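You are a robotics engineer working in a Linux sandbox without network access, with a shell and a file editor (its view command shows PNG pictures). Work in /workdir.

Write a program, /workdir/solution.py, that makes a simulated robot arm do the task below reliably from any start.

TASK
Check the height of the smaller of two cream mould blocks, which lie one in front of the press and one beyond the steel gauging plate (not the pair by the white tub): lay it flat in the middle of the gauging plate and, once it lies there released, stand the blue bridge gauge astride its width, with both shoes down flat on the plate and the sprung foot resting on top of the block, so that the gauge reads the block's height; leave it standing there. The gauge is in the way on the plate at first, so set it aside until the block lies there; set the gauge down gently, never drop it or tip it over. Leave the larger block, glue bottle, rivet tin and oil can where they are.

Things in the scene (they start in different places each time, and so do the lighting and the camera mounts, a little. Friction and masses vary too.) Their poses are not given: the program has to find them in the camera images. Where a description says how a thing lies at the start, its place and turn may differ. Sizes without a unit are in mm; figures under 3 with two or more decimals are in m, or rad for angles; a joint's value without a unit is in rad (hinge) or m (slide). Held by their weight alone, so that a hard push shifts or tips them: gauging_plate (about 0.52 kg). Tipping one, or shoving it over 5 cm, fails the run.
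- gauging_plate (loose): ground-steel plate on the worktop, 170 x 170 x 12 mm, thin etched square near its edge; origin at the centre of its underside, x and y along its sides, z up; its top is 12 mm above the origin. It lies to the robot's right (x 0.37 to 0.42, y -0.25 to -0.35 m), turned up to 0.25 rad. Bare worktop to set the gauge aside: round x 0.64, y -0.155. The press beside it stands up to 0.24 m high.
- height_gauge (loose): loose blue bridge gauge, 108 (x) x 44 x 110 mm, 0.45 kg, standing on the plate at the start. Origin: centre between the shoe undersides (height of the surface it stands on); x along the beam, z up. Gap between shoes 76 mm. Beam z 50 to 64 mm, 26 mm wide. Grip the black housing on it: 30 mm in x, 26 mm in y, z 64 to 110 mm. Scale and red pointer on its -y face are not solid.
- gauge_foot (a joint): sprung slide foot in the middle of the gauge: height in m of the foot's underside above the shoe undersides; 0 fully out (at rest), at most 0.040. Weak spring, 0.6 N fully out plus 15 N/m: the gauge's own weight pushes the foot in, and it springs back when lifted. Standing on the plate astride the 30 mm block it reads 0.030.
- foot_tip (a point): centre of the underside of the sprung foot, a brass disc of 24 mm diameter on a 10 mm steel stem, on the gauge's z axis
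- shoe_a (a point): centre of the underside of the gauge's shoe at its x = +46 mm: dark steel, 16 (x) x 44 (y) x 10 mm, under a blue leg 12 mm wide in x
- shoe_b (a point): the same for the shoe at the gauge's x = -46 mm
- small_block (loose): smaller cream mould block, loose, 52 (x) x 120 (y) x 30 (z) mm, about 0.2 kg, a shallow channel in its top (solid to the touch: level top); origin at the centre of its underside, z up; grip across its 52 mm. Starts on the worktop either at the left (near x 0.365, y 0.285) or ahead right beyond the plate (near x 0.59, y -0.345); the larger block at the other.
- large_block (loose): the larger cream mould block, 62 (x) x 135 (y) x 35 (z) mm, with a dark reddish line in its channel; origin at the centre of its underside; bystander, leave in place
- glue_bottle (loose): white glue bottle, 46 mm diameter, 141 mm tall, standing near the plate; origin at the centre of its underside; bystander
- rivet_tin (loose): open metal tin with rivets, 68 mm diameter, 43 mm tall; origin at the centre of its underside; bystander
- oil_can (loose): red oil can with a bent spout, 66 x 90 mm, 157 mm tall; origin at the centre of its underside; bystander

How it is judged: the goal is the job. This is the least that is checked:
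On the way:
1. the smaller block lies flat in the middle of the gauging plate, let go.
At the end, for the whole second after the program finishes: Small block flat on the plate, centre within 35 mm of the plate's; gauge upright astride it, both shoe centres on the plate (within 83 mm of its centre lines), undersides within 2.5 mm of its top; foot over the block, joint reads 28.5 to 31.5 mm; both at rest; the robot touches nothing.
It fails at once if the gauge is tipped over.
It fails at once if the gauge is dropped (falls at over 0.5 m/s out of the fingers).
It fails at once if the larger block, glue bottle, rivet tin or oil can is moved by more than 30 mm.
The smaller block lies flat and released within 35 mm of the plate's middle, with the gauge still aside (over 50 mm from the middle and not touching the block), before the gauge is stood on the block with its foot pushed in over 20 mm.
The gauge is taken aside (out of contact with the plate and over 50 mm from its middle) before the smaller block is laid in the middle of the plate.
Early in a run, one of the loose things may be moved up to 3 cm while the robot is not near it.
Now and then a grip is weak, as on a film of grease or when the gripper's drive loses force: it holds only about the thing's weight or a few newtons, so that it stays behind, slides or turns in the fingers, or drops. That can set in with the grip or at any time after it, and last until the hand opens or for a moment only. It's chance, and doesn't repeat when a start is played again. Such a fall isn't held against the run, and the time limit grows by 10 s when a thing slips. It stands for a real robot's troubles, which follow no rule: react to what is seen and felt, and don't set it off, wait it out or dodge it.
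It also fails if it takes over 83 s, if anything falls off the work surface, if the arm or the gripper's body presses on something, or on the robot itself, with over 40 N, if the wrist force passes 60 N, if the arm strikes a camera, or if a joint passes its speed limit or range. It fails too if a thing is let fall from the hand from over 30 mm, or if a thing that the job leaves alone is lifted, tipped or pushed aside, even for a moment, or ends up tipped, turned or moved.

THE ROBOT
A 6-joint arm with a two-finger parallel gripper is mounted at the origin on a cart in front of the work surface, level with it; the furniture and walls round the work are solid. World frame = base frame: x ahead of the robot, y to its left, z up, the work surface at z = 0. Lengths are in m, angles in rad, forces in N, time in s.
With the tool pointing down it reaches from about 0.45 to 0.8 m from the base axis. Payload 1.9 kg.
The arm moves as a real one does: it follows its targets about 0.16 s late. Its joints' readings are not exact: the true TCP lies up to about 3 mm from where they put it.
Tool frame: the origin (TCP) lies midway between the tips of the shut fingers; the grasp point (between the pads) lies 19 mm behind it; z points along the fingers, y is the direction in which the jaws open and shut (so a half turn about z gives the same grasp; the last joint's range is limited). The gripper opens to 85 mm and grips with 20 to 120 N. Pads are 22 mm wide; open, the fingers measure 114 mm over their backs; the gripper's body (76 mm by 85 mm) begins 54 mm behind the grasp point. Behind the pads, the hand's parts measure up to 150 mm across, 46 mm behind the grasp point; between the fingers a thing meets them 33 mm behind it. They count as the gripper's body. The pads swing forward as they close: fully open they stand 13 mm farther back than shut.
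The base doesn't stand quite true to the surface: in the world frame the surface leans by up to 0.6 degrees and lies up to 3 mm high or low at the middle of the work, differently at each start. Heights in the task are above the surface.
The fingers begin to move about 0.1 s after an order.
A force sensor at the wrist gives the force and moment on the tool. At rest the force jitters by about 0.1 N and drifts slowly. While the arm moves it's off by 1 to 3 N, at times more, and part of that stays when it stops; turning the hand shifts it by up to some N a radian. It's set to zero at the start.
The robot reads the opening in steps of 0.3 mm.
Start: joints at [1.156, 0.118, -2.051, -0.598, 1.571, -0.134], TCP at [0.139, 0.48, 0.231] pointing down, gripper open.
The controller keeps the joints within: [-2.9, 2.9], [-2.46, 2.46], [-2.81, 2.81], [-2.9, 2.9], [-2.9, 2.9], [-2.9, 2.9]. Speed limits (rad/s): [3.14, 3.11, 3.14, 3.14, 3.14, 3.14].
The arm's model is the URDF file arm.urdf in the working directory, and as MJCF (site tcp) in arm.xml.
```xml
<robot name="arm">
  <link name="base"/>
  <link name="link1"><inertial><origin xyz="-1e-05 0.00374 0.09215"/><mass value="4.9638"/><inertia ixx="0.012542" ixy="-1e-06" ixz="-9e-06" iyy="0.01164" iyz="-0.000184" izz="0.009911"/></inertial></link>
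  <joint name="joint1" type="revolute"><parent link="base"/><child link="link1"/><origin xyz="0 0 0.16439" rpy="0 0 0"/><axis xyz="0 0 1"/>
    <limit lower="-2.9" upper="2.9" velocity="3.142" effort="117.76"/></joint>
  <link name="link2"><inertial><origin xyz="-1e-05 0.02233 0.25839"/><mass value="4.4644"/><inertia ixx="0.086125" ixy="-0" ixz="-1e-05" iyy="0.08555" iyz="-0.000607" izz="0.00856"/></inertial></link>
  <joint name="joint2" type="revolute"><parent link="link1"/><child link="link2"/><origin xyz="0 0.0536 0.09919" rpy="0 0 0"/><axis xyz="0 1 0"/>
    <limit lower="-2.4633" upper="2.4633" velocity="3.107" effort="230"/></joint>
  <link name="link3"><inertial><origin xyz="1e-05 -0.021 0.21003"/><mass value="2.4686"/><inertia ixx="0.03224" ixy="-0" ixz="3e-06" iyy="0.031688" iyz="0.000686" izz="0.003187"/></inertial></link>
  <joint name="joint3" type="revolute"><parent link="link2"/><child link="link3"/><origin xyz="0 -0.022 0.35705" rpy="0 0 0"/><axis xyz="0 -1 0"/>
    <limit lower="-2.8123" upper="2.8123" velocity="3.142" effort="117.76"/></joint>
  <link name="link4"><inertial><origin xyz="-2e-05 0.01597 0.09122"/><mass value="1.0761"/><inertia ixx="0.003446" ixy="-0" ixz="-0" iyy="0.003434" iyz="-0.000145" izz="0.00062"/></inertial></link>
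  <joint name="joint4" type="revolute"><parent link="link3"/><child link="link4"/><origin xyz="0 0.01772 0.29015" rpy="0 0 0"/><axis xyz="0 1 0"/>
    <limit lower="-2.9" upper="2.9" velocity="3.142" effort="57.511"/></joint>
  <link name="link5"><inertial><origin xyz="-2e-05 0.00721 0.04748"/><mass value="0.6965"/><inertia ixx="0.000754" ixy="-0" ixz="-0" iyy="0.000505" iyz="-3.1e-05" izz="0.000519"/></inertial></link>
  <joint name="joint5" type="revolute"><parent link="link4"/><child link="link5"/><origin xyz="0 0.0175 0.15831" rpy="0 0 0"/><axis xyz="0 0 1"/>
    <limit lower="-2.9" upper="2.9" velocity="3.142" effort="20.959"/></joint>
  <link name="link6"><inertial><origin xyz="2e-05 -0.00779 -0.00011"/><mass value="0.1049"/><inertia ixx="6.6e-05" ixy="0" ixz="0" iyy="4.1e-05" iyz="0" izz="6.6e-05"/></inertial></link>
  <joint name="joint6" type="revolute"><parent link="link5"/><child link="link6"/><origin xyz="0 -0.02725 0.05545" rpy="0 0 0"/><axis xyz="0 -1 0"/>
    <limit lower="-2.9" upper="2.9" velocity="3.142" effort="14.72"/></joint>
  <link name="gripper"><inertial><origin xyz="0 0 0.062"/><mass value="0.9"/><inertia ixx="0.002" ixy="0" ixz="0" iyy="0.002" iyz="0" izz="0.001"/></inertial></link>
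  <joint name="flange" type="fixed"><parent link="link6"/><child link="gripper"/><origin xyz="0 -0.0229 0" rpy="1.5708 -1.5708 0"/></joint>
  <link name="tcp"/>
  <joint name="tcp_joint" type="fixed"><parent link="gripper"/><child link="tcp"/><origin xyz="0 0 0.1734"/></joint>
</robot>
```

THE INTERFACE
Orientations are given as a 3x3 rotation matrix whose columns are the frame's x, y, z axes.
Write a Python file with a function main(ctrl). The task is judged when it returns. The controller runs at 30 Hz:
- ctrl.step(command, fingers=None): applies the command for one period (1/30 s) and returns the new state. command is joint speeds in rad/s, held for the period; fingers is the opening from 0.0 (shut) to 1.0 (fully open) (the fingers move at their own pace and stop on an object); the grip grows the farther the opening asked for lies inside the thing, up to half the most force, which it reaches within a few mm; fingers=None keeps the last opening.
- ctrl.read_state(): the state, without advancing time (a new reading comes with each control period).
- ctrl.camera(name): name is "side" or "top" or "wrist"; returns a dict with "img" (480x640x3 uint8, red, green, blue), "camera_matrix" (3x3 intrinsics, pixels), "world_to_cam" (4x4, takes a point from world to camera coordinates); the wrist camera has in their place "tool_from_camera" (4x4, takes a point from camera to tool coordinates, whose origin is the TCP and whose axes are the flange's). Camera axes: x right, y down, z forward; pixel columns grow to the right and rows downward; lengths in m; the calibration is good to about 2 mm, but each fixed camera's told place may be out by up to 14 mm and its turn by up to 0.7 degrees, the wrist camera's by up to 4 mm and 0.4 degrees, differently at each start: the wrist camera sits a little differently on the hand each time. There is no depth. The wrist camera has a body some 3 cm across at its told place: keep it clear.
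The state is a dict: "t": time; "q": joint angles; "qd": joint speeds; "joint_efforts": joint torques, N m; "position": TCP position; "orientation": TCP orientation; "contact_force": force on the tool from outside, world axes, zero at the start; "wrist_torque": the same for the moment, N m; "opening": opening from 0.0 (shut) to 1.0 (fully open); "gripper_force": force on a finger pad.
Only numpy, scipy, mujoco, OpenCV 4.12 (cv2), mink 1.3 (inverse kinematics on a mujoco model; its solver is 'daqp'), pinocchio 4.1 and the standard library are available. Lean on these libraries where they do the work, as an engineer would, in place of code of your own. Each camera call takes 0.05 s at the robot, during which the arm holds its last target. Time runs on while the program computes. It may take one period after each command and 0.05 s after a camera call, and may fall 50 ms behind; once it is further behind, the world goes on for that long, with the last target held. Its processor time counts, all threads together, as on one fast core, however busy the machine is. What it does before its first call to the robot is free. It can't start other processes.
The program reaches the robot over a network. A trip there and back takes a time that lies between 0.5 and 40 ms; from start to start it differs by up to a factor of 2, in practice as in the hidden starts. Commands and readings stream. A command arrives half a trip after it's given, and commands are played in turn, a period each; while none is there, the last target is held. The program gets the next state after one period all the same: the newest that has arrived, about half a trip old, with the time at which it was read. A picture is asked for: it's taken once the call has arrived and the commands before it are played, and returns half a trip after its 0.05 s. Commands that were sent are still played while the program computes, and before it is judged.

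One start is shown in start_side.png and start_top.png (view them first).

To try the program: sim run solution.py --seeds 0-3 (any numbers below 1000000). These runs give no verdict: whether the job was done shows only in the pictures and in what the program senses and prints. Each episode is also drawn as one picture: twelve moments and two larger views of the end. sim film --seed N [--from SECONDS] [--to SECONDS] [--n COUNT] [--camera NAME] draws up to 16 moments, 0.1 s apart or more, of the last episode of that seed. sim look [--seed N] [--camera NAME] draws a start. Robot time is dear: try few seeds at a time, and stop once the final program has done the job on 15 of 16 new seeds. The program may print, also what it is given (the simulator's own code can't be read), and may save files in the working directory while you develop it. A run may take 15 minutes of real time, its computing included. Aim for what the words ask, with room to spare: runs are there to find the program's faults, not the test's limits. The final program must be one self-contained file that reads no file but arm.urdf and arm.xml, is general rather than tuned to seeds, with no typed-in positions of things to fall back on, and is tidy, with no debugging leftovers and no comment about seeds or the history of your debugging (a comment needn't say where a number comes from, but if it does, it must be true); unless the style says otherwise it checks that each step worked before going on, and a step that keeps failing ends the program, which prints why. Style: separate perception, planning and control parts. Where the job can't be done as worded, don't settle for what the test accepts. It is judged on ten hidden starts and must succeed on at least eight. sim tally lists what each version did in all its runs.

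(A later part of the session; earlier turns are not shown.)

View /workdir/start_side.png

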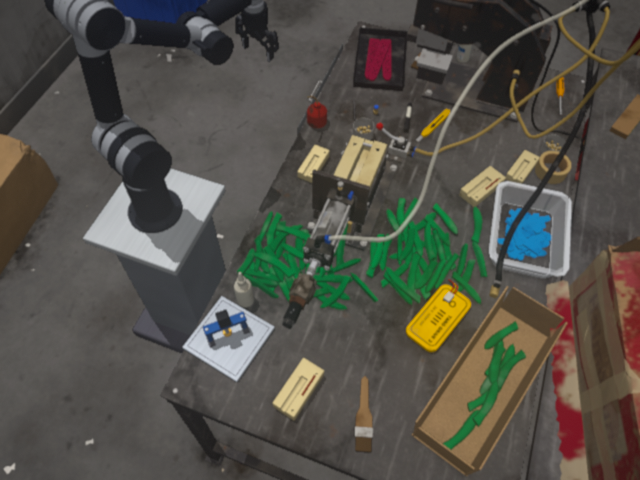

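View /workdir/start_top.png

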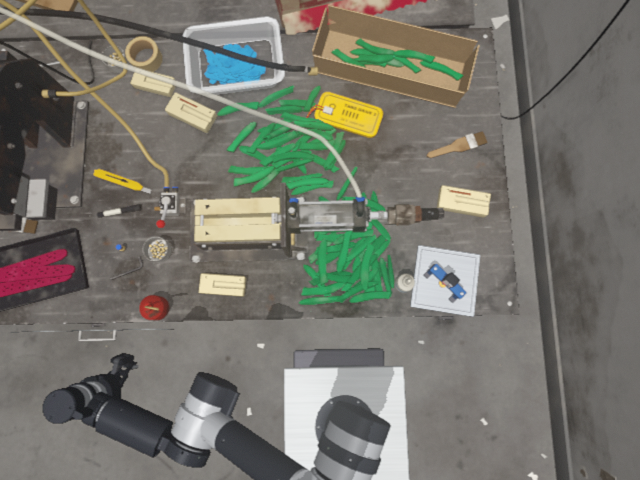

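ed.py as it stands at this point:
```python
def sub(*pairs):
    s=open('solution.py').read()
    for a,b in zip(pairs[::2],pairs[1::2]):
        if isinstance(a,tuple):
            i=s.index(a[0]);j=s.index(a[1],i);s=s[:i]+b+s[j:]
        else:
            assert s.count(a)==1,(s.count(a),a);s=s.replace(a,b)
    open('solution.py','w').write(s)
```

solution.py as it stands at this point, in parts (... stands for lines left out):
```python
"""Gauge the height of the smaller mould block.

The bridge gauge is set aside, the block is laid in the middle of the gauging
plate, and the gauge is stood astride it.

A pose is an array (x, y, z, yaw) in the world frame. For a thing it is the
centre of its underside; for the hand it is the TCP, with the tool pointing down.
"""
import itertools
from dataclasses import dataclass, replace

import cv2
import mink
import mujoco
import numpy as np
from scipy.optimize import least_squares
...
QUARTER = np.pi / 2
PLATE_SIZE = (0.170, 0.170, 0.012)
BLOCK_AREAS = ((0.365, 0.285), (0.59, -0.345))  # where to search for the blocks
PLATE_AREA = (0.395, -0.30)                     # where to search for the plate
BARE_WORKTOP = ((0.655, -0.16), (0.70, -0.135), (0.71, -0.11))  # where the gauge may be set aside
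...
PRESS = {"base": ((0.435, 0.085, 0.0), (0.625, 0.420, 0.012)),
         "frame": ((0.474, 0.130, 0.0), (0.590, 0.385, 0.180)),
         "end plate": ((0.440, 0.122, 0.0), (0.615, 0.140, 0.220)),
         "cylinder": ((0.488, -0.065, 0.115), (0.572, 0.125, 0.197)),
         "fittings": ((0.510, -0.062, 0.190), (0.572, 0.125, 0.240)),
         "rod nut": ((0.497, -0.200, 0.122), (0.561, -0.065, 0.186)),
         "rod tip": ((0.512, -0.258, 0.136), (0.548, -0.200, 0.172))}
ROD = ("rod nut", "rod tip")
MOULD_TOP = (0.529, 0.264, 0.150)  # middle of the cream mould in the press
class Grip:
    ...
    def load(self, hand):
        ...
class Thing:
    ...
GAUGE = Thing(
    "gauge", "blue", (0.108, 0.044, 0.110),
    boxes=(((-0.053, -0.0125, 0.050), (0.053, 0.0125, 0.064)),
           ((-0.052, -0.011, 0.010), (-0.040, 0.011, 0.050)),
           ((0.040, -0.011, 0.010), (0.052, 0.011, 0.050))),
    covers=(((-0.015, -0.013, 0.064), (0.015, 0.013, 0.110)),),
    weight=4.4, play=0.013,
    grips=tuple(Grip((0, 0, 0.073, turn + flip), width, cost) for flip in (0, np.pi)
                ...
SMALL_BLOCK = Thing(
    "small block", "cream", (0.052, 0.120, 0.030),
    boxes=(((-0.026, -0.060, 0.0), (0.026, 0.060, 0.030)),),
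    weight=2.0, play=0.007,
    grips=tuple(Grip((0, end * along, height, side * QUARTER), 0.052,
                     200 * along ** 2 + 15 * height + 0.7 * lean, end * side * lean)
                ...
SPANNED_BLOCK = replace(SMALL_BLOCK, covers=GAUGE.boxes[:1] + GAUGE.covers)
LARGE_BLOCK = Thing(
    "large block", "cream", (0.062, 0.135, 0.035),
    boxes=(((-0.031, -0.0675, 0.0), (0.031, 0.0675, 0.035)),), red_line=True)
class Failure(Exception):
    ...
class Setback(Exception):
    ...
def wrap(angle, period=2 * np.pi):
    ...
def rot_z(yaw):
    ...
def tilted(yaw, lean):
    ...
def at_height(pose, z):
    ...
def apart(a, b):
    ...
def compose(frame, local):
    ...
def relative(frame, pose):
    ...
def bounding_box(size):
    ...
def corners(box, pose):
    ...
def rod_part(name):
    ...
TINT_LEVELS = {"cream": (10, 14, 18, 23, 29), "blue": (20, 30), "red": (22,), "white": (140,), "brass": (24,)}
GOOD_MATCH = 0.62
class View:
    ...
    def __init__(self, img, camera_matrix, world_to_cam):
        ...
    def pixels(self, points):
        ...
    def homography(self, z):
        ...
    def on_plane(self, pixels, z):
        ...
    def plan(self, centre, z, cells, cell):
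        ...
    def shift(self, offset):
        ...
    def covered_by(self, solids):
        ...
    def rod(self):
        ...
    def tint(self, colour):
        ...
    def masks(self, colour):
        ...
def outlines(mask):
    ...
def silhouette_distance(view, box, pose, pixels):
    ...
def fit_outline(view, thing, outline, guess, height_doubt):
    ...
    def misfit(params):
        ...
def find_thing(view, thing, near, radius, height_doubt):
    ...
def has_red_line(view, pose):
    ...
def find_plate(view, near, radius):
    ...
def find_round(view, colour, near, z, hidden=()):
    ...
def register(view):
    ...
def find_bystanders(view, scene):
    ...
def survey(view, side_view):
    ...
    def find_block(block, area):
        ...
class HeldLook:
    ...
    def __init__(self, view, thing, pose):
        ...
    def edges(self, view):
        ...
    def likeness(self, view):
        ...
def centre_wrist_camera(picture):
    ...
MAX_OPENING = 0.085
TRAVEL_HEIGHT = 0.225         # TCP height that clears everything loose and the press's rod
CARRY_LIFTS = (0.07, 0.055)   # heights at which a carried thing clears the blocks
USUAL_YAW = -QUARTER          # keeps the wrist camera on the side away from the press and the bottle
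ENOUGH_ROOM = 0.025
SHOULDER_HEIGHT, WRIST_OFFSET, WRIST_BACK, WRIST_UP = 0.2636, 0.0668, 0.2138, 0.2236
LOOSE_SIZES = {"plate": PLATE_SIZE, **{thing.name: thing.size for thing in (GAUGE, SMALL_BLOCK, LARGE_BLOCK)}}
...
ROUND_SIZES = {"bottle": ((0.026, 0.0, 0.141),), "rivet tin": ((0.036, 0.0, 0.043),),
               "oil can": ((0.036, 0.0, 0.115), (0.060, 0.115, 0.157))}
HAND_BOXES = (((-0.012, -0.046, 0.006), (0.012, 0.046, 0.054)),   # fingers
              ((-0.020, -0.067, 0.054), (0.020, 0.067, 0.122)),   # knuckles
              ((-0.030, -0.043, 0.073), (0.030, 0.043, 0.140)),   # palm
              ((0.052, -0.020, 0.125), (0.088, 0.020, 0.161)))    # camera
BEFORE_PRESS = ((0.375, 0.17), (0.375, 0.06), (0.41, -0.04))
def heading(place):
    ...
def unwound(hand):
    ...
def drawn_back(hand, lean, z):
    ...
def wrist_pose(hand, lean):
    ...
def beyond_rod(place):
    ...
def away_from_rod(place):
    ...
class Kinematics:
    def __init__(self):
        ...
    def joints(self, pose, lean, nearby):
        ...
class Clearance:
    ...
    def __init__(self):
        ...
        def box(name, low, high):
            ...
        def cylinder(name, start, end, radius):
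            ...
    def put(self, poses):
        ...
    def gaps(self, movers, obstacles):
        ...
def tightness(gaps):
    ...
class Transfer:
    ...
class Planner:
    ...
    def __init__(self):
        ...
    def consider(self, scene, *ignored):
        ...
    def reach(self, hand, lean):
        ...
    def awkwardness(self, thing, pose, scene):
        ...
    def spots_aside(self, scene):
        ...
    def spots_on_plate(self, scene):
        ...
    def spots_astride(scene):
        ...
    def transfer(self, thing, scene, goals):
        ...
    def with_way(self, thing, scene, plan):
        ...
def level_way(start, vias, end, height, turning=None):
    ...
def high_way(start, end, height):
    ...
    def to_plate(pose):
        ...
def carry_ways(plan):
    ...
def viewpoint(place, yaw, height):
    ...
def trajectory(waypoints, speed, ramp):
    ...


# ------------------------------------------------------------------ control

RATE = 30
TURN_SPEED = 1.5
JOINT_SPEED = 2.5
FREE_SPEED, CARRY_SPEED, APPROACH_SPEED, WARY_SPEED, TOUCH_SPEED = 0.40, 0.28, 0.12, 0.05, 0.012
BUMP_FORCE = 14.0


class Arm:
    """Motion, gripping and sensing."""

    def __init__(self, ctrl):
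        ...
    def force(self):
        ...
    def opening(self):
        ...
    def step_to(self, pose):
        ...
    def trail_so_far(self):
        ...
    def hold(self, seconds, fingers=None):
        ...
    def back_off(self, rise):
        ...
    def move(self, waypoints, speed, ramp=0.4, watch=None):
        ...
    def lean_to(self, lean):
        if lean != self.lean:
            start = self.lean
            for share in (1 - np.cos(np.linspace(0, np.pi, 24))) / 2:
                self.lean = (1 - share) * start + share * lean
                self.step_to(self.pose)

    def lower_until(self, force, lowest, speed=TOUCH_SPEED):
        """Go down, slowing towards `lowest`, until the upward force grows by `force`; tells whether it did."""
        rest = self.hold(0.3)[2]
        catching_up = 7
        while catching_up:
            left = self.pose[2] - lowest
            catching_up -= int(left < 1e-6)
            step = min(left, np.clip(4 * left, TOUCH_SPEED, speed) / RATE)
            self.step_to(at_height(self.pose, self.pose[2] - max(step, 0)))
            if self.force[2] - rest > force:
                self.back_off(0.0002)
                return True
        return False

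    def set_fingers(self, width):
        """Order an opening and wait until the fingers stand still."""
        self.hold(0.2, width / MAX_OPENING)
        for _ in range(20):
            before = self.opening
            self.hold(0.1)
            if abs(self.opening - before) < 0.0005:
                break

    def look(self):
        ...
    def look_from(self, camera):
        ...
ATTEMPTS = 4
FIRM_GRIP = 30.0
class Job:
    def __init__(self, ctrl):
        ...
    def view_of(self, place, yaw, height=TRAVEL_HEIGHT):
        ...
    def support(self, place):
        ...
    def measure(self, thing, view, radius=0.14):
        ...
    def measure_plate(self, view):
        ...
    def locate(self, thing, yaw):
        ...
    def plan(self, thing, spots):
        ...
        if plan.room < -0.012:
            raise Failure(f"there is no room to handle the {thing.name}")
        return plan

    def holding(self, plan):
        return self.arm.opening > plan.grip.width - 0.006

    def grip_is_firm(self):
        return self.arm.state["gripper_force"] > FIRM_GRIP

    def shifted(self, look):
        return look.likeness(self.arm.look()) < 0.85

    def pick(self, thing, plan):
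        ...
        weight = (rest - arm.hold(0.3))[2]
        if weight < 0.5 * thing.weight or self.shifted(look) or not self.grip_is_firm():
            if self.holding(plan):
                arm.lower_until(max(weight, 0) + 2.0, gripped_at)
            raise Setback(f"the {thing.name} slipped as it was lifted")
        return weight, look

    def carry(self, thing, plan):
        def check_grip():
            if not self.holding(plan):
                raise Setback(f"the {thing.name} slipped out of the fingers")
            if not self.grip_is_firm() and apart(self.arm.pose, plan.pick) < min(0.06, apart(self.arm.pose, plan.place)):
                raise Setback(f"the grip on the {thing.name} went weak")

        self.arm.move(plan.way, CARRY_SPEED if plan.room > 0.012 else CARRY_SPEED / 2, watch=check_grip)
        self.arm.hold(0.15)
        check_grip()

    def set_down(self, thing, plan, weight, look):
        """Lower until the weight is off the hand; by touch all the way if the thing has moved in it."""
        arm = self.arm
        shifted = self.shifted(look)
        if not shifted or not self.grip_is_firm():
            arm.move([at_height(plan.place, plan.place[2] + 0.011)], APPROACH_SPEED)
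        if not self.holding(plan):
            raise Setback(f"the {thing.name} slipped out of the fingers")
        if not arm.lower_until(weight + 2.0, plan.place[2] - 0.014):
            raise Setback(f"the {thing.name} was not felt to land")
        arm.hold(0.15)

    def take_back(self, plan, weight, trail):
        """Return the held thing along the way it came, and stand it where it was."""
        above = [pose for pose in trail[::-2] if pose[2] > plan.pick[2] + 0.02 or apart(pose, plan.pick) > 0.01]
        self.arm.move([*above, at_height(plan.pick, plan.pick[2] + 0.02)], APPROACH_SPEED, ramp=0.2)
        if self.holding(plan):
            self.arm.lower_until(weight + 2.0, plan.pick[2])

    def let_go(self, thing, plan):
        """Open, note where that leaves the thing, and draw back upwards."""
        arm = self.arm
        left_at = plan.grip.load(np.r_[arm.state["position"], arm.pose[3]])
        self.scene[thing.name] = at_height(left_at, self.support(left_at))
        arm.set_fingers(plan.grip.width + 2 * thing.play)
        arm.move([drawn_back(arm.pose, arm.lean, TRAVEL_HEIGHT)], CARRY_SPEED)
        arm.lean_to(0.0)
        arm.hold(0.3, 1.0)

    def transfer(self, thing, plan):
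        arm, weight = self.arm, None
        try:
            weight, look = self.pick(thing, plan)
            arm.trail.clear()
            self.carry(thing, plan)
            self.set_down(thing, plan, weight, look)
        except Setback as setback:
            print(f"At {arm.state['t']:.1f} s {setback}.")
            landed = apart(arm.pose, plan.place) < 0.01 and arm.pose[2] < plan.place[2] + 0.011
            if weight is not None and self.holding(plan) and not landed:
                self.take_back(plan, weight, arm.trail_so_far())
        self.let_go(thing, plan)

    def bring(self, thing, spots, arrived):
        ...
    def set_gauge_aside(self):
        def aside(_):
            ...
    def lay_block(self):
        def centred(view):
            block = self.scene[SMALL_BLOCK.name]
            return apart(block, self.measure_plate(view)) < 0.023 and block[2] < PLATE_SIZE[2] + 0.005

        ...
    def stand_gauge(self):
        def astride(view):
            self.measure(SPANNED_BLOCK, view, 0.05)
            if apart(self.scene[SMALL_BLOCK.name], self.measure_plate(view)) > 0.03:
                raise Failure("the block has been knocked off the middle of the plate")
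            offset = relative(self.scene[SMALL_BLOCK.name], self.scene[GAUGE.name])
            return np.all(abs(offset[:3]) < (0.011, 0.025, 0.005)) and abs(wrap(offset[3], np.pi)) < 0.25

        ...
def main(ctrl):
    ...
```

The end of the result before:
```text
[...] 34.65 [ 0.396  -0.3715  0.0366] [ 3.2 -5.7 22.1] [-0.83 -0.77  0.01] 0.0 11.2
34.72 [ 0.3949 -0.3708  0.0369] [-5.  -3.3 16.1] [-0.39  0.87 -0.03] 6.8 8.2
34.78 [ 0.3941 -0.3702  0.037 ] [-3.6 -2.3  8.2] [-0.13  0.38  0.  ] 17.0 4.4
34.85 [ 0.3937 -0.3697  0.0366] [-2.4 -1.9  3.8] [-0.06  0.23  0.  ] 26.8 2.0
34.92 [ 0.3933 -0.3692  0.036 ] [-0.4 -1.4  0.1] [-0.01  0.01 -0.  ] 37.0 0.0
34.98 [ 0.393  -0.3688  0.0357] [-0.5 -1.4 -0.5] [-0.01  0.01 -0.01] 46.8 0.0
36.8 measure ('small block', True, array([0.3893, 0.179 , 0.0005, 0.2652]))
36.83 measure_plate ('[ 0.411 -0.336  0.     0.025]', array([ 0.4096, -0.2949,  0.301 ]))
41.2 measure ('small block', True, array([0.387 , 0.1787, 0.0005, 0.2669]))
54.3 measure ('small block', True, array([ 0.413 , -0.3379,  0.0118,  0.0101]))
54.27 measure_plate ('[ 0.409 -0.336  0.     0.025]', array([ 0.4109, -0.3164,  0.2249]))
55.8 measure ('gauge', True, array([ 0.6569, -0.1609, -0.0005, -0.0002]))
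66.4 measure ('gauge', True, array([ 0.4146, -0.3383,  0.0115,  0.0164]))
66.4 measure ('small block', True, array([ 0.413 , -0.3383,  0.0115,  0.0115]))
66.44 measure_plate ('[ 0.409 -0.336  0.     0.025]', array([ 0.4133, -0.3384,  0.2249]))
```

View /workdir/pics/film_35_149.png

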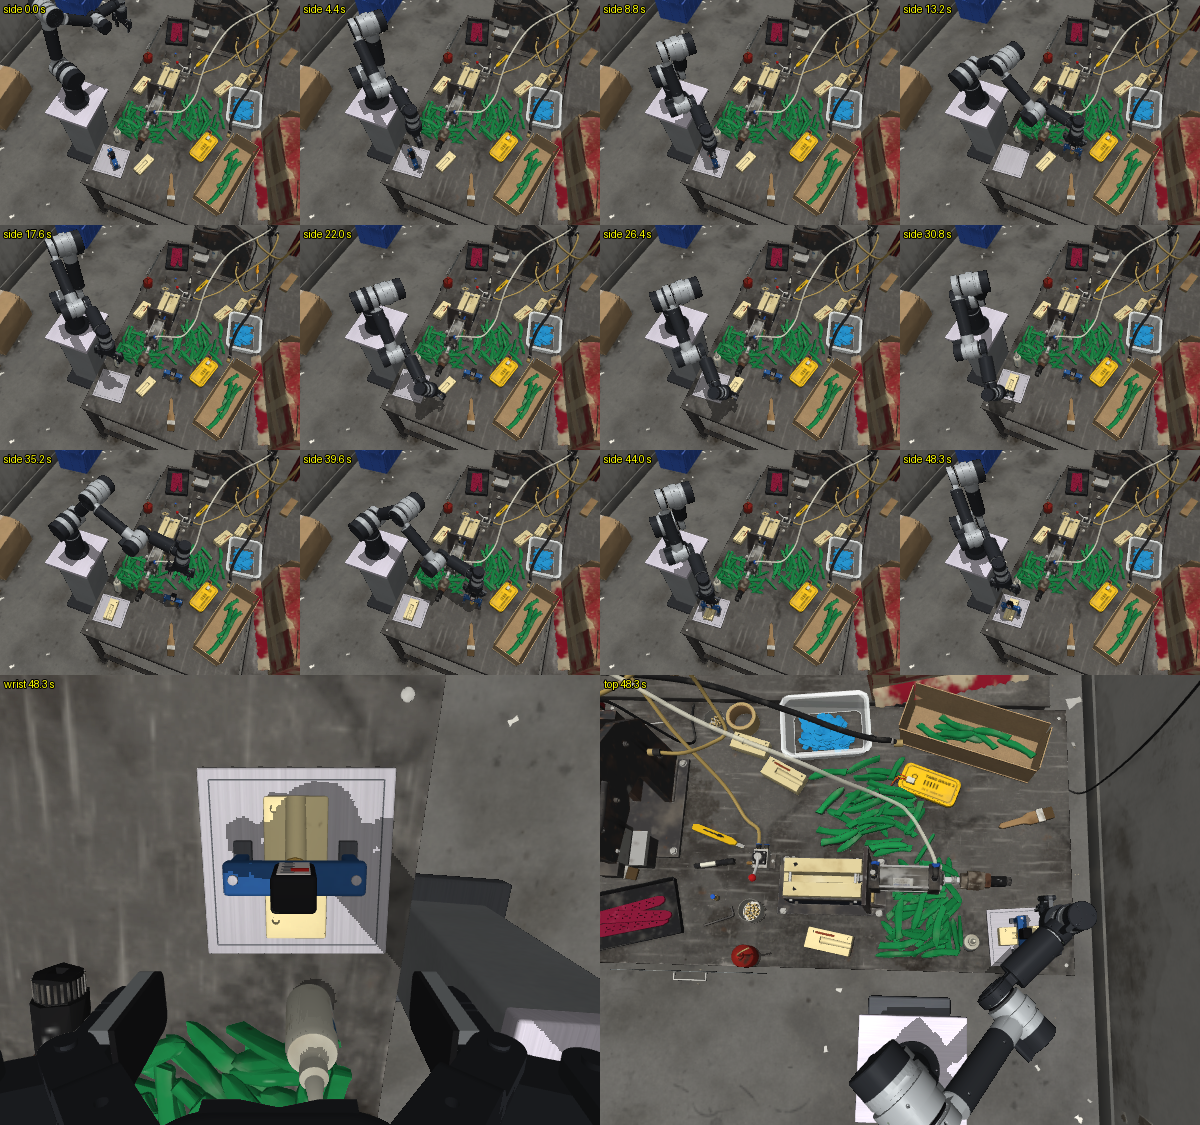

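```bash
cd /workdir; python - <<'E'
from ed import sub
sub(('    def lower_until','    def set_fingers'),'''    def lower_until(self, force, lowest, speed=TOUCH_SPEED, creep=0.0, watch=None):
        """Go down until the upward force grows by `force`; tells whether it did.

        The hand slows from `speed` so that it covers the last `creep` at touching speed.
        """
        rest = self.hold(0.3)[2]
        catching_up = 7
        while catching_up:
            if watch:
                watch()
            left = self.pose[2] - lowest
            catching_up -= int(left < 1e-6)
            step = min(left, np.clip(4 * (left - creep), TOUCH_SPEED, speed) / RATE)
            self.step_to(at_height(self.pose, self.pose[2] - max(step, 0)))
            if self.force[2] - rest > force:
                self.back_off(0.0002)
                return True
        return False

''',
('    def carry(self','    def let_go'),'''    def carry(self, thing, plan):
        """Follow the planned way; turn back if the grip weakens at the outset."""
        arm = self.arm

        def check_grip():
            self.check_held(thing, plan)
            if not self.grip_is_firm() and apart(arm.pose, plan.pick) < min(0.06, apart(arm.pose, plan.place)):
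                raise Setback(f"the grip on the {thing.name} went weak")

        arm.move(plan.way, CARRY_SPEED if plan.room > 0.012 else SLOW_SPEED, watch=check_grip)

    def set_down(self, thing, plan, height, weight, look):
        """Lower until the weight is off the hand, which is expected at TCP height `height`."""
        speed = WARY_SPEED / 2 if self.shifted(look) else WARY_SPEED
        if not self.arm.lower_until(weight + 2.0, height - 0.014, speed, creep=0.019,
                                    watch=lambda: self.check_held(thing, plan)):
            raise Setback(f"the {thing.name} was not felt to land")
        self.arm.hold(0.15)
        if self.arm.pose[2] > height + 0.018 and not self.shifted(look):
            raise Setback(f"the {thing.name} came down on something")

    def take_back(self, thing, plan, weight, look):
        """Return the held thing along the way it came, and stand it where it was."""
        arm = self.arm
        way = [pose for pose in arm.trail_so_far()[::-2] if apart(pose, plan.pick) > 0.002]
        arm.move([*way, at_height(plan.pick, (way[-1] if way else arm.pose)[2])], SLOW_SPEED, ramp=0.2)
        with contextlib.suppress(Setback):
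            self.set_down(thing, plan, plan.pick[2], weight, look)
        if self.holding(plan) and arm.pose[2] > plan.pick[2] + 0.03:
            raise Failure(f"the {thing.name} cannot be set down")

''',
'    def grip_is_firm','''    def check_held(self, thing, plan):
        if not self.holding(plan):
            raise Setback(f"the {thing.name} slipped out of the fingers")

    def grip_is_firm''',
'self.set_down(thing, plan, weight, look)','self.set_down(thing, plan, plan.place[2], weight, look)',
'self.take_back(plan, weight, arm.trail_so_far())','self.take_back(thing, plan, weight, look)',
'plan.place[2] + 0.011\n','plan.place[2] + 0.018\n',
'import itertools','import contextlib\nimport itertools',
'APPROACH_SPEED, WARY_SPEED, TOUCH_SPEED = 0.40, 0.28, 0.12, 0.05, 0.012','SLOW_SPEED, WARY_SPEED, TOUCH_SPEED = 0.40, 0.28, 0.14, 0.045, 0.012',
'''            return apart(block, self.measure_plate(view)) < 0.023 and''','''            if apart(block, self.scene["plate"]) > 0.06:
                return False
            return apart(block, self.measure_plate(view)) < 0.023 and''',
'''            self.measure(SPANNED_BLOCK''','''            if apart(self.scene[GAUGE.name], self.scene["plate"]) > 0.1:
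                return False
            self.measure(SPANNED_BLOCK''',
'it is the TCP, with the tool pointing down.','it is the TCP, with the tool pointing down\nor leaning a little about the axis of its jaws.')
E
cat solution.py; awk 'length>120{print FILENAME": "FNR}' solution.py; cat solution.py inj.txt wrap.txt > fault_test.py; sim run fault_test.py --seeds 3
```

```text
"""Gauge the height of the smaller mould block.

The bridge gauge is set aside, the block is laid in the middle of the gauging
plate, and the gauge is stood astride it.

A pose is an array (x, y, z, yaw) in the world frame. For a thing it is the
centre of its underside; for the hand it is the TCP, with the tool pointing down
or leaning a little about the axis of its jaws.
"""
import contextlib
import itertools
from dataclasses import dataclass, replace

import cv2
import mink
import mujoco
import numpy as np
from scipy.optimize import least_squares

cv2.setNumThreads(1)

# ------------------------------------------------------------------ the job

QUARTER = np.pi / 2
PLATE_SIZE = (0.170, 0.170, 0.012)
BLOCK_AREAS = ((0.365, 0.285), (0.59, -0.345))  # where to search for the blocks
PLATE_AREA = (0.395, -0.30)                     # where to search for the plate
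BARE_WORKTOP = ((0.655, -0.16), (0.70, -0.135), (0.71, -0.11))  # where the gauge may be set aside

# Boxes (low corner, high corner) round the press, which is bolted to the bench.
PRESS = {"base": ((0.435, 0.085, 0.0), (0.625, 0.420, 0.012)),
         "frame": ((0.474, 0.130, 0.0), (0.590, 0.385, 0.180)),
         "end plate": ((0.440, 0.122, 0.0), (0.615, 0.140, 0.220)),
         "cylinder": ((0.488, -0.065, 0.115), (0.572, 0.125, 0.197)),
         "fittings": ((0.510, -0.062, 0.190), (0.572, 0.125, 0.240)),
         "rod nut": ((0.497, -0.200, 0.122), (0.561, -0.065, 0.186)),
         "rod tip": ((0.512, -0.258, 0.136), (0.548, -0.200, 0.172))}
ROD = ("rod nut", "rod tip")
MOULD_TOP = (0.529, 0.264, 0.150)  # middle of the cream mould in the press


@dataclass(frozen=True)
class Grip:
    hand: tuple   # pose of the hand in the thing's frame
    width: float
    cost: float   # how much less it is liked than the best grip
    lean: float = 0.0  # tilt of the hand about the axis of its jaws

    def load(self, hand):
        """The gripped thing's pose for a hand pose."""
        return compose(hand, relative(np.array(self.hand), np.zeros(4)))


@dataclass(frozen=True)
class Thing:
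    name: str
    colour: str
    size: tuple
    boxes: tuple        # (low corner, high corner) of each part of that colour
    covers: tuple = ()  # parts of another colour that lie on top of those
    red_line: bool = False
    weight: float = 0.0
    grips: tuple = ()
    play: float = 0.0   # gap between each open finger and the thing


GAUGE = Thing(
    "gauge", "blue", (0.108, 0.044, 0.110),
    boxes=(((-0.053, -0.0125, 0.050), (0.053, 0.0125, 0.064)),
           ((-0.052, -0.011, 0.010), (-0.040, 0.011, 0.050)),
           ((0.040, -0.011, 0.010), (0.052, 0.011, 0.050))),
    covers=(((-0.015, -0.013, 0.064), (0.015, 0.013, 0.110)),),
    weight=4.4, play=0.013,
    grips=tuple(Grip((0, 0, 0.073, turn + flip), width, cost) for flip in (0, np.pi)
                for turn, width, cost in ((QUARTER, 0.030, 0.0), (0.0, 0.026, 0.15))))
SMALL_BLOCK = Thing(
    "small block", "cream", (0.052, 0.120, 0.030),
    boxes=(((-0.026, -0.060, 0.0), (0.026, 0.060, 0.030)),),
    weight=2.0, play=0.007,
    grips=tuple(Grip((0, end * along, height, side * QUARTER), 0.052,
                     200 * along ** 2 + 15 * height + 0.7 * lean, end * side * lean)
                for along, height, lean in [*itertools.product((0.0, 0.02, 0.04), (0.004, 0.011), [0.0]),
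                                            (0.035, 0.009, 0.45)]
                for end in (1, -1) for side in (1, -1)))
SPANNED_BLOCK = replace(SMALL_BLOCK, covers=GAUGE.boxes[:1] + GAUGE.covers)
LARGE_BLOCK = Thing(
    "large block", "cream", (0.062, 0.135, 0.035),
    boxes=(((-0.031, -0.0675, 0.0), (0.031, 0.0675, 0.035)),), red_line=True)


class Failure(Exception):
    """The job cannot go on."""


class Setback(Exception):
    """A step went wrong and may be tried again."""


def wrap(angle, period=2 * np.pi):
    return (angle + period / 2) % period - period / 2


def rot_z(yaw):
    c, s = np.cos(yaw), np.sin(yaw)
    return np.array([[c, -s, 0], [s, c, 0], [0, 0, 1]])


def tilted(yaw, lean):
    """Rotation by `yaw` about z, then by `lean` about the turned y axis."""
    c, s = np.cos(lean), np.sin(lean)
    return rot_z(yaw) @ np.array([[c, 0, s], [0, 1, 0], [-s, 0, c]])


def at_height(pose, z):
    return np.array([pose[0], pose[1], z, pose[3]])


def apart(a, b):
    return float(np.hypot(a[0] - b[0], a[1] - b[1]))


def compose(frame, local):
    """The world pose of a pose given in `frame`."""
    return np.r_[frame[:3] + rot_z(frame[3]) @ local[:3], frame[3] + local[3]]


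def relative(frame, pose):
    """A world pose as seen from `frame`."""
    return np.r_[(pose[:3] - frame[:3]) @ rot_z(frame[3]), pose[3] - frame[3]]


def bounding_box(size):
    return (-size[0] / 2, -size[1] / 2, 0.0), (size[0] / 2, size[1] / 2, size[2])


def corners(box, pose):
    return np.array(list(itertools.product(*zip(*box)))) @ rot_z(pose[3]).T + pose[:3]


def rod_part(name):
    """Ends and radius of the cylinder that fills one of the rod's boxes."""
    low, high = PRESS[name]
    x, _, z = np.add(low, high) / 2
    return np.array([x, low[1], z]), np.array([x, high[1], z]), high[0] - x


# --------------------------------------------------------------- perception

# The level that sets a thing off from its surroundings depends on the light, so several are tried.
TINT_LEVELS = {"cream": (10, 14, 18, 23, 29), "blue": (20, 30), "red": (22,), "white": (140,), "brass": (24,)}
GOOD_MATCH = 0.62


class View:
    """A picture together with the camera's place when it was taken."""

    def __init__(self, img, camera_matrix, world_to_cam):
        self.rgb = cv2.GaussianBlur(img, (3, 3), 0)
        self.projection = camera_matrix @ world_to_cam[:3]

    def pixels(self, points):
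        uvw = np.atleast_2d(points) @ self.projection[:, :3].T + self.projection[:, 3]
        return uvw[:, :2] / uvw[:, 2:]

    def homography(self, z):
        """From (x, y) on the level plane at height z to pixels."""
        p = self.projection
        return np.column_stack([p[:, 0], p[:, 1], p[:, 2] * z + p[:, 3]])

    def on_plane(self, pixels, z):
        pixels = np.asarray(pixels, float).reshape(-1, 1, 2)
        return cv2.perspectiveTransform(pixels, np.linalg.inv(self.homography(z)))[:, 0]

    def plan(self, centre, z, cells, cell):
        """The plane at height z as a map: columns along x, rows along y."""
        grid = np.array([[cell, 0, centre[0] - cells * cell],
                         [0, cell, centre[1] - cells * cell], [0, 0, 1]])
        return cv2.warpPerspective(
            self.rgb, self.homography(z) @ grid, (2 * cells + 1,) * 2,
            flags=cv2.INTER_LINEAR | cv2.WARP_INVERSE_MAP,
            borderMode=cv2.BORDER_REPLICATE).astype(np.float32)

    def shift(self, offset):
        """Correct the camera's place by a level offset."""
        self.projection[:, 3] -= self.projection[:, :2] @ offset

    def covered_by(self, solids):
        """Mask of the pixels that show the given solids, each a set of corners."""
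        mask = np.zeros(self.rgb.shape[:2], np.uint8)
        for solid in solids:
            if (solid @ self.projection[2, :3] + self.projection[2, 3]).min() > 0.05:
                cv2.fillConvexPoly(mask, cv2.convexHull(self.pixels(solid).astype(np.int32)), 1)
        return mask

    def rod(self):
        """Mask of the press's rod, which may hide part of what lies below it."""
        angles = np.linspace(0, 2 * np.pi, 12, endpoint=False)
        ring = np.column_stack([np.cos(angles), 0 * angles, np.sin(angles)])
        solids = [np.vstack([start + radius * ring, end + radius * ring]) for start, end, radius in map(rod_part, ROD)]
        return cv2.dilate(self.covered_by(solids), np.ones((3, 3)))

    def tint(self, colour):
        """How strongly each pixel shows a colour."""
        r, g, b = cv2.split(self.rgb.astype(np.float32))
        if colour == "blue":
            return np.maximum(100 * (b - r) / (b + 25), 0) * (b > g)
        if colour == "red":
            return 100 * (r - g) / (r + 25) * (r - g > g - b)
        if colour == "white":
            return b * (abs(r - b) < 40) * (abs(r - g) < 20)
        return np.clip(np.minimum(r, g) - b, 0, 50) * (abs(r - g) < 0.14 * r)

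    def masks(self, colour):
        tint = self.tint(colour)
        return [(tint > level).astype(np.uint8) for level in TINT_LEVELS[colour]]


def outlines(mask):
    mask = cv2.morphologyEx(mask, cv2.MORPH_OPEN, np.ones((3, 3), np.uint8))
    contours, _ = cv2.findContours(mask, cv2.RETR_EXTERNAL, cv2.CHAIN_APPROX_NONE)
    return sorted((contour[:, 0] for contour in contours if len(contour) >= 12), key=len, reverse=True)


def silhouette_distance(view, box, pose, pixels):
    """Signed distance of pixels from the outline of a box, positive outside."""
    points = view.pixels(corners(box, pose))
    hull = points[cv2.convexHull(points.astype(np.float32), returnPoints=False)[:, 0]]
    edges = np.roll(hull, -1, axis=0) - hull
    normals = edges[:, ::-1] * (1, -1) / np.linalg.norm(edges, axis=1, keepdims=True)
    return (pixels @ normals.T - (hull * normals).sum(1)).max(1)


def fit_outline(view, thing, outline, guess, height_doubt):
    """Fit an upright thing to an outline: its pose and the share of the outline explained."""
    pixels = outline[::1 + len(outline) // 200].astype(float)

    def misfit(params):
        pose, bleed = params[:4], params[4]
        distance = np.min([silhouette_distance(view, b, pose, pixels) for b in thing.boxes], axis=0)
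        for cover in thing.covers:
            distance = np.maximum(distance, -silhouette_distance(view, cover, pose, pixels))
        return np.r_[distance - bleed, (pose[2] - guess[2]) / height_doubt, 10 * bleed]

    fit = least_squares(
        misfit, np.r_[guess, 0.0], loss="soft_l1", x_scale=(1e-3, 1e-3, 3e-3, 0.02, 1.0),
        bounds=([-np.inf, -np.inf, guess[2] - height_doubt, -np.inf, -1.0],
                [np.inf, np.inf, guess[2] + height_doubt, np.inf, 1.5]),
        ftol=1e-3, max_nfev=15)
    return fit.x[:4], float(np.mean(np.exp(-(fit.fun[:-2] / 2.5) ** 2)))


def find_thing(view, thing, near, radius, height_doubt):
    """The best match for a thing within `radius` of the point `near`: (pose, quality)."""
    (x0, y0, _), (x1, y1, top) = thing.boxes[0]
    length = max(x1 - x0, y1 - y0)
    z = near[2] + top
    rod = view.rod()
    beside_rod = cv2.dilate(rod, np.ones((5, 5)))
    candidates = []
    for mask in view.masks(thing.colour):
        patches = [patch[beside_rod[patch[:, 1], patch[:, 0]] == 0] for patch in outlines(mask & ~rod)]
        patches = [patch for patch in patches if len(patch) >= 12
                   and apart(view.on_plane(patch.mean(0), z)[0], near) < radius + length / 2][:4]
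        candidates += patches
        if thing.covers:  # a cover splits the coloured part in two
            candidates += [np.vstack(pair) for pair in itertools.combinations(patches, 2)]
    best = (None, 0.0)
    for outline in candidates:
        centre, sides, degrees = cv2.minAreaRect(view.on_plane(outline, z).astype(np.float32))
        if apart(centre, near) > radius or not 0.65 < max(sides) / length < 1.45:
            continue
        yaw = np.radians(degrees) + QUARTER * ((sides[0] > sides[1]) != (x1 - x0 > y1 - y0))
        match = fit_outline(view, thing, outline, np.r_[centre, near[2], yaw], height_doubt)
        if match[1] > best[1] and (thing.covers or has_red_line(view, match[0]) == thing.red_line):
            best = match
    return best


def has_red_line(view, pose):
    """Whether a block bears the red line that marks the larger one."""
    top = SMALL_BLOCK.size[2]
    face = view.covered_by([corners(((-0.024, -0.052, top), (0.024, 0.052, top)), pose)])
    face &= ~cv2.dilate(view.rod(), np.ones((9, 9)))  # the rod has a reddish collar
    r, g, b = view.rgb[face > 0].astype(int).T
    return np.count_nonzero((r - g > 28) & (r - g > 0.8 * (g - b))) > 0.018 * len(r)


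def find_plate(view, near, radius):
    """The plate's pose, from the square that is brighter and bluer than what surrounds it."""
    cell, cells, reach = 0.002, 62 + int(radius / 0.002), 62
    r, g, b = cv2.split(view.plan(near, near[2] + PLATE_SIZE[2], cells, cell) + 1)
    steel = np.log(np.maximum(np.minimum(r, b), 70)) + 4 * np.clip(np.log(2 * b / (r + g)), -0.12, 0.04)
    y, x = np.mgrid[-reach:reach + 1, -reach:reach + 1].astype(np.float32) * cell
    best = (0.0, None)
    for yaw in np.arange(-0.40, 0.41, 0.025):
        c, s = float(np.cos(yaw)), float(np.sin(yaw))
        inside = PLATE_SIZE[0] / 2 - np.maximum(abs(c * x + s * y), abs(c * y - s * x))
        rim = inside * np.exp(-np.minimum((inside / 0.004) ** 2, 30))
        rim = np.maximum(rim, 0) / rim[rim > 0].sum() - np.minimum(rim, 0) / rim[rim < 0].sum()
        _, contrast, _, place = cv2.minMaxLoc(cv2.matchTemplate(steel, rim, cv2.TM_CCORR))
        if contrast > best[0]:
            best = (contrast, np.r_[near[:2] + (np.array(place) + reach - cells) * cell, near[2], yaw])
    return best[1] if best[0] > 0.3 else None


def find_round(view, colour, near, z, hidden=()):
    """Pose of the bottle-sized patch of a colour nearest to `near`, outside the `hidden` solids."""
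    disc = cv2.getStructuringElement(cv2.MORPH_ELLIPSE, (7, 7))
    mask = cv2.morphologyEx(view.masks(colour)[0], cv2.MORPH_CLOSE, disc) & ~view.covered_by(hidden)
    places = []
    for outline in outlines(cv2.morphologyEx(mask, cv2.MORPH_OPEN, disc)):
        centre, sides, _ = cv2.minAreaRect(view.on_plane(outline, z).astype(np.float32))
        if apart(centre, near) < 0.33 and 0.025 < max(sides) < min(0.09, 2 * min(sides)):
            places.append(centre)
    return np.r_[min(places, key=lambda p: apart(p, near)), 0, 0] if places else None


def register(view):
    """Take most of the overhead camera's error out, by where it shows the press."""
    mask = ((view.tint("cream") > 18) & (view.rgb[..., 1] > 140)).astype(np.uint8)
    for outline in outlines(cv2.morphologyEx(mask, cv2.MORPH_CLOSE, np.ones((5, 5)))):
        centre, sides, _ = cv2.minAreaRect(view.on_plane(outline, MOULD_TOP[2]).astype(np.float32))
        if apart(centre, MOULD_TOP) < 0.05 and np.allclose(sorted(sides), (0.109, 0.218), atol=0.012):
            view.shift(np.subtract(MOULD_TOP[:2], centre))
            break
    return view


def find_bystanders(view, scene):
    """Poses of the bottle, the oil can and the rivet tin, as far as they show in the overhead picture."""
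    known = [corners(bounding_box(size), scene[name]) for name, size in LOOSE_SIZES.items() if name in scene]
    known += [corners(box, np.zeros(4)) for box in PRESS.values()]
    found = {"bottle": find_round(view, "white", scene["plate"], 0.07, known),
             "oil can": find_round(view, "red", BLOCK_AREAS[0], 0.04),
             "rivet tin": find_round(view, "brass", BLOCK_AREAS[0], 0.01, known)}
    return {name: pose for name, pose in found.items() if pose is not None}
< truncated lines 337-726 >
...     return self.state["contact_force"]

    @property
    def opening(self):
        return self.state["opening"] * MAX_OPENING

    def step_to(self, pose):
        change = self.kinematics.joints(pose, self.lean, self.target) - self.target
        periods = int(abs(change).max() * RATE / JOINT_SPEED) + 1
        for _ in range(periods):
            self.state = self.ctrl.step(change * RATE / periods)
        self.target, self.pose = self.target + change, pose
        self.trail.append(pose)

    def trail_so_far(self):
        """The targets up to the one that the lagging hand has got to."""
        misses = [np.linalg.norm(pose[:3] - self.state["position"]) for pose in self.trail[:-1]]
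        return self.trail[:np.argmin(misses)] if misses else []

    def hold(self, seconds, fingers=None):
        """Keep still; returns the mean force of the last few periods."""
        forces = []
        for _ in range(round(seconds * RATE)):
            self.state = self.ctrl.step(np.zeros(6), fingers)
            forces.append(self.force)
        return np.mean(forces[-3:], axis=0)

    def back_off(self, rise):
        """Pull the target back to where the lagging hand really is, and a little above."""
        self.step_to(np.r_[self.state["position"] + (0, 0, rise), self.pose[3]])

    def move(self, waypoints, speed, ramp=0.4, watch=None):
        usual = self.force  # follows the sensor's slow shifts
        for pose in trajectory([self.pose, *waypoints], speed, ramp):
            self.step_to(pose)
            if np.linalg.norm(self.force - usual) > BUMP_FORCE:
                self.back_off(0.002)
                raise Setback("the hand bumped into something")
            usual = usual + 0.03 * (self.force - usual)
            if watch:
                watch()

    def lean_to(self, lean):
        if lean != self.lean:
            start = self.lean
            for share in (1 - np.cos(np.linspace(0, np.pi, 24))) / 2:
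                self.lean = (1 - share) * start + share * lean
                self.step_to(self.pose)

    def lower_until(self, force, lowest, speed=TOUCH_SPEED, creep=0.0, watch=None):
        """Go down until the upward force grows by `force`; tells whether it did.

        The hand slows from `speed` so that it covers the last `creep` at touching speed.
        """
        rest = self.hold(0.3)[2]
        catching_up = 7
        while catching_up:
            if watch:
                watch()
            left = self.pose[2] - lowest
            catching_up -= int(left < 1e-6)
            step = min(left, np.clip(4 * (left - creep), TOUCH_SPEED, speed) / RATE)
            self.step_to(at_height(self.pose, self.pose[2] - max(step, 0)))
            if self.force[2] - rest > force:
                self.back_off(0.0002)
                return True
        return False

    def set_fingers(self, width):
        """Order an opening and wait until the fingers stand still."""
        self.hold(0.2, width / MAX_OPENING)
        for _ in range(20):
            before = self.opening
            self.hold(0.1)
            if abs(self.opening - before) < 0.0005:
                break

    def look(self):
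        picture = self.ctrl.camera("wrist")
        self.hold(1 / RATE)
        tool = np.eye(4)
        tool[:3, :3], tool[:3, 3] = self.state["orientation"], self.state["position"]
        return View(picture["img"], picture["camera_matrix"], np.linalg.inv(tool @ self.mount))

    def look_from(self, camera):
        picture = self.ctrl.camera(camera)
        return View(picture["img"], picture["camera_matrix"], picture["world_to_cam"])


# ----------------------------------------------------------------- sequence

ATTEMPTS = 4
FIRM_GRIP = 30.0


class Job:
    def __init__(self, ctrl):
        self.planner = Planner()
        self.arm = Arm(ctrl)
        self.scene = survey(register(self.arm.look_from("top")), self.arm.look_from("side"))

    def view_of(self, place, yaw, height=TRAVEL_HEIGHT):
        """Bring the empty hand over a place and take a picture."""
        arm = self.arm
        end = viewpoint(place, yaw, height)
        if np.linalg.norm(arm.pose[:3] - end[:3]) > 0.05 or abs(arm.pose[3] - yaw) > 0.3:
            arm.move(high_way(arm.pose, end, height), FREE_SPEED)
            arm.hold(0.3)
        return arm.look()

    def support(self, place):
        """Height of the plate or the worktop under a place."""
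        offset = relative(self.scene["plate"], place)
        return PLATE_SIZE[2] if abs(offset[:2]).max() < PLATE_SIZE[0] / 2 else 0.0

    def measure(self, thing, view, radius=0.14):
        """Update a thing's pose from a wrist picture; tells whether it was seen upright."""
        pose, quality = find_thing(view, thing, self.scene[thing.name], radius, 0.045)
        if quality < GOOD_MATCH:
            return False
        # Apparent size gives only a rough height: use it only if the thing has landed on top of another.
        if pose[2] < self.support(pose) + 0.015:
            pose, quality = find_thing(view, thing, at_height(pose, self.support(pose)), 0.03, 0.0005)
        if quality < GOOD_MATCH / 2:
            return False
        self.scene[thing.name] = pose
        return True

    def measure_plate(self, view):
        plate = find_plate(view, self.scene["plate"], 0.06)
        if plate is None:
            plate = find_plate(self.view_of(self.scene["plate"], USUAL_YAW, 0.30), self.scene["plate"], 0.1)
        if plate is None:
            raise Failure("the wrist camera does not find the plate")
        self.scene["plate"] = plate
        return plate

    def locate(self, thing, yaw):
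        """Measure a thing from above, searching for it if it is not where it was expected."""
        view = self.view_of(self.scene[thing.name], yaw)
        if self.measure(thing, view):
            return view
        pose, quality = max((find_thing(self.arm.look_from(camera), thing, self.scene[thing.name], 0.3, 0.001)
                             for camera in ("top", "side")), key=lambda match: match[1])
        if quality > GOOD_MATCH:
            self.scene[thing.name] = pose
        for height, turn in ((0.32, 0.0), (0.26, -1.2)):
            place = self.scene[thing.name]
            view = self.view_of(place, heading(place) + turn, height)
            if self.measure(thing, view, 0.25):
                return view
        raise Failure(f"the {thing.name} is lost or has tipped over")

    def plan(self, thing, spots):
        """Plan a transfer from a look at the thing with the hand already turned to grip it."""
        goals = spots(self.scene)
        plan = self.planner.transfer(thing, self.scene, goals)
        for _ in range(2):
            expected = self.scene[thing.name]
            self.locate(thing, plan.pick[3])
            plan = self.planner.transfer(thing, self.scene, goals)
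            if apart(self.scene[thing.name], expected) < 0.05:
                break
        plan = self.planner.with_way(thing, self.scene, plan)
        if plan.room < -0.012:
            raise Failure(f"there is no room to handle the {thing.name}")
        return plan

    def holding(self, plan):
        return self.arm.opening > plan.grip.width - 0.006

    def check_held(self, thing, plan):
        if not self.holding(plan):
            raise Setback(f"the {thing.name} slipped out of the fingers")

    def grip_is_firm(self):
        return self.arm.state["gripper_force"] > FIRM_GRIP

    def shifted(self, look):
        return look.likeness(self.arm.look()) < 0.85

    def pick(self, thing, plan):
        """Grip a thing and lift it a little; returns its weight and how it looks in the hand."""
        arm = self.arm
        top = self.scene[thing.name][2] + thing.size[2]
        arm.hold(1 / RATE, (plan.grip.width + 2 * thing.play) / MAX_OPENING)
        way = [drawn_back(plan.pick, plan.grip.lean, z) for z in (arm.pose[2], top + 0.012)]
        if plan.room < 0.015 or plan.grip.lean:
            arm.move([way.pop(0)], CARRY_SPEED)
            arm.lean_to(plan.grip.lean)
            way.append(at_height(plan.pick, top + 0.012))
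        arm.move(way, CARRY_SPEED if plan.room > 0.005 else WARY_SPEED)
        if arm.lower_until(5.0, plan.pick[2], WARY_SPEED):
            if arm.pose[2] > top - 0.015:
                raise Setback(f"the fingers did not get down beside the {thing.name}")
            arm.back_off(0.004)
        rest = arm.hold(0.1)
        arm.set_fingers(0.0)
        look = HeldLook(arm.look(), thing, self.scene[thing.name])
        if abs(arm.opening - plan.grip.width) > 0.004 or not self.grip_is_firm():
            raise Setback(f"the fingers got no firm grip on the {thing.name}")
        gripped_at = arm.pose[2]
        arm.move([at_height(arm.pose, gripped_at + 0.010)], WARY_SPEED, ramp=0.25)
        weight = (rest - arm.hold(0.3))[2]
        if weight < 0.5 * thing.weight or self.shifted(look) or not self.grip_is_firm():
            if self.holding(plan):
                arm.lower_until(max(weight, 0) + 2.0, gripped_at)
            raise Setback(f"the {thing.name} slipped as it was lifted")
        return weight, look

    def carry(self, thing, plan):
        """Follow the planned way; turn back if the grip weakens at the outset."""
        arm = self.arm

        def check_grip():
            self.check_held(thing, plan)
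            if not self.grip_is_firm() and apart(arm.pose, plan.pick) < min(0.06, apart(arm.pose, plan.place)):
                raise Setback(f"the grip on the {thing.name} went weak")

        arm.move(plan.way, CARRY_SPEED if plan.room > 0.012 else SLOW_SPEED, watch=check_grip)

    def set_down(self, thing, plan, height, weight, look):
        """Lower until the weight is off the hand, which is expected at TCP height `height`."""
        speed = WARY_SPEED / 2 if self.shifted(look) else WARY_SPEED
        if not self.arm.lower_until(weight + 2.0, height - 0.014, speed, creep=0.019,
                                    watch=lambda: self.check_held(thing, plan)):
            raise Setback(f"the {thing.name} was not felt to land")
        self.arm.hold(0.15)
        if self.arm.pose[2] > height + 0.018 and not self.shifted(look):
            raise Setback(f"the {thing.name} came down on something")

    def take_back(self, thing, plan, weight, look):
        """Return the held thing along the way it came, and stand it where it was."""
        arm = self.arm
        way = [pose for pose in arm.trail_so_far()[::-2] if apart(pose, plan.pick) > 0.002]
        arm.move([*way, at_height(plan.pick, (way[-1] if way else arm.pose)[2])], SLOW_SPEED, ramp=0.2)
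        with contextlib.suppress(Setback):
            self.set_down(thing, plan, plan.pick[2], weight, look)
        if self.holding(plan) and arm.pose[2] > plan.pick[2] + 0.03:
            raise Failure(f"the {thing.name} cannot be set down")

    def let_go(self, thing, plan):
        """Open, note where that leaves the thing, and draw back upwards."""
        arm = self.arm
        left_at = plan.grip.load(np.r_[arm.state["position"], arm.pose[3]])
        self.scene[thing.name] = at_height(left_at, self.support(left_at))
        arm.set_fingers(plan.grip.width + 2 * thing.play)
        arm.move([drawn_back(arm.pose, arm.lean, TRAVEL_HEIGHT)], CARRY_SPEED)
        arm.lean_to(0.0)
        arm.hold(0.3, 1.0)

    def transfer(self, thing, plan):
        arm, weight = self.arm, None
        try:
            weight, look = self.pick(thing, plan)
            arm.trail.clear()
            self.carry(thing, plan)
            self.set_down(thing, plan, plan.place[2], weight, look)
        except Setback as setback:
            print(f"At {arm.state['t']:.1f} s {setback}.")
            landed = apart(arm.pose, plan.place) < 0.01 and arm.pose[2] < plan.place[2] + 0.018
            if weight is not None and self.holding(plan) and not landed:
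                self.take_back(thing, plan, weight, look)
        self.let_go(thing, plan)

    def bring(self, thing, spots, arrived):
        """Move a thing to one of `spots(scene)`, trying again until `arrived(view)` holds."""
        for _ in range(ATTEMPTS):
            self.transfer(thing, self.plan(thing, spots))
            if arrived(self.locate(thing, self.arm.pose[3])):
                return
        raise Failure(f"the {thing.name} could not be brought to its place in {ATTEMPTS} tries")

    def set_gauge_aside(self):
        def aside(_):
            gauge = self.scene[GAUGE.name]
            return gauge[2] < 0.005 and min(apart(gauge, spot) for spot in BARE_WORKTOP) < 0.03

        view = self.view_of(self.scene["plate"] + (0.04, 0, 0, 0), USUAL_YAW)
        self.measure_plate(view)
        for block in (SMALL_BLOCK, LARGE_BLOCK):
            if block.name in self.scene and self.scene[block.name][1] < 0:
                self.measure(block, view, 0.06)
        self.bring(GAUGE, self.planner.spots_aside, aside)

    def lay_block(self):
        def centred(view):
            block = self.scene[SMALL_BLOCK.name]
            if apart(block, self.scene["plate"]) > 0.06:
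                return False
            return apart(block, self.measure_plate(view)) < 0.023 and block[2] < PLATE_SIZE[2] + 0.005

        bystanders = find_bystanders(register(self.arm.look_from("top")), self.scene)
        bystanders.pop("bottle", None)  # the arm hides it now
        self.scene.update(bystanders)
        self.measure_plate(self.view_of(self.scene["plate"], USUAL_YAW))
        self.bring(SMALL_BLOCK, self.planner.spots_on_plate, centred)

    def stand_gauge(self):
        def astride(view):
            if apart(self.scene[GAUGE.name], self.scene["plate"]) > 0.1:
                return False
            self.measure(SPANNED_BLOCK, view, 0.05)
            if apart(self.scene[SMALL_BLOCK.name], self.measure_plate(view)) > 0.03:
                raise Failure("the block has been knocked off the middle of the plate")
            offset = relative(self.scene[SMALL_BLOCK.name], self.scene[GAUGE.name])
            return np.all(abs(offset[:3]) < (0.011, 0.025, 0.005)) and abs(wrap(offset[3], np.pi)) < 0.25

        self.bring(GAUGE, self.planner.spots_astride, astride)


def main(ctrl):
    try:
        job = Job(ctrl)
        job.set_gauge_aside()
        job.lay_block()
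        job.stand_gauge()
        print("Done: the gauge stands astride the small block on the plate.")
    except (Failure, Setback) as reason:
        print(f"Stopped: {reason}.")
seed 3: ran (60.24 s, 0.67 s of it while the program computed)
  peaks (forces smoothed over 0.04 s; joint_speed as a share of its limit): {'wrist_N': 10.42, 'joint_speed': 0.45}
  printed:
    At 10.0 s the grip on the gauge went weak.
    At 19.1 s the gauge slipped as it was lifted.
    At 44.0 s the small block was not felt to land.
    Done: the gauge stands astride the small block on the plate.
    block-plate [2.0305 2.8364] gauge-block [ 1.3527 -0.0002]
    log bcf7
seed 3 drawn, picture: /workdir/pics/film_38_3.png
1 run
```

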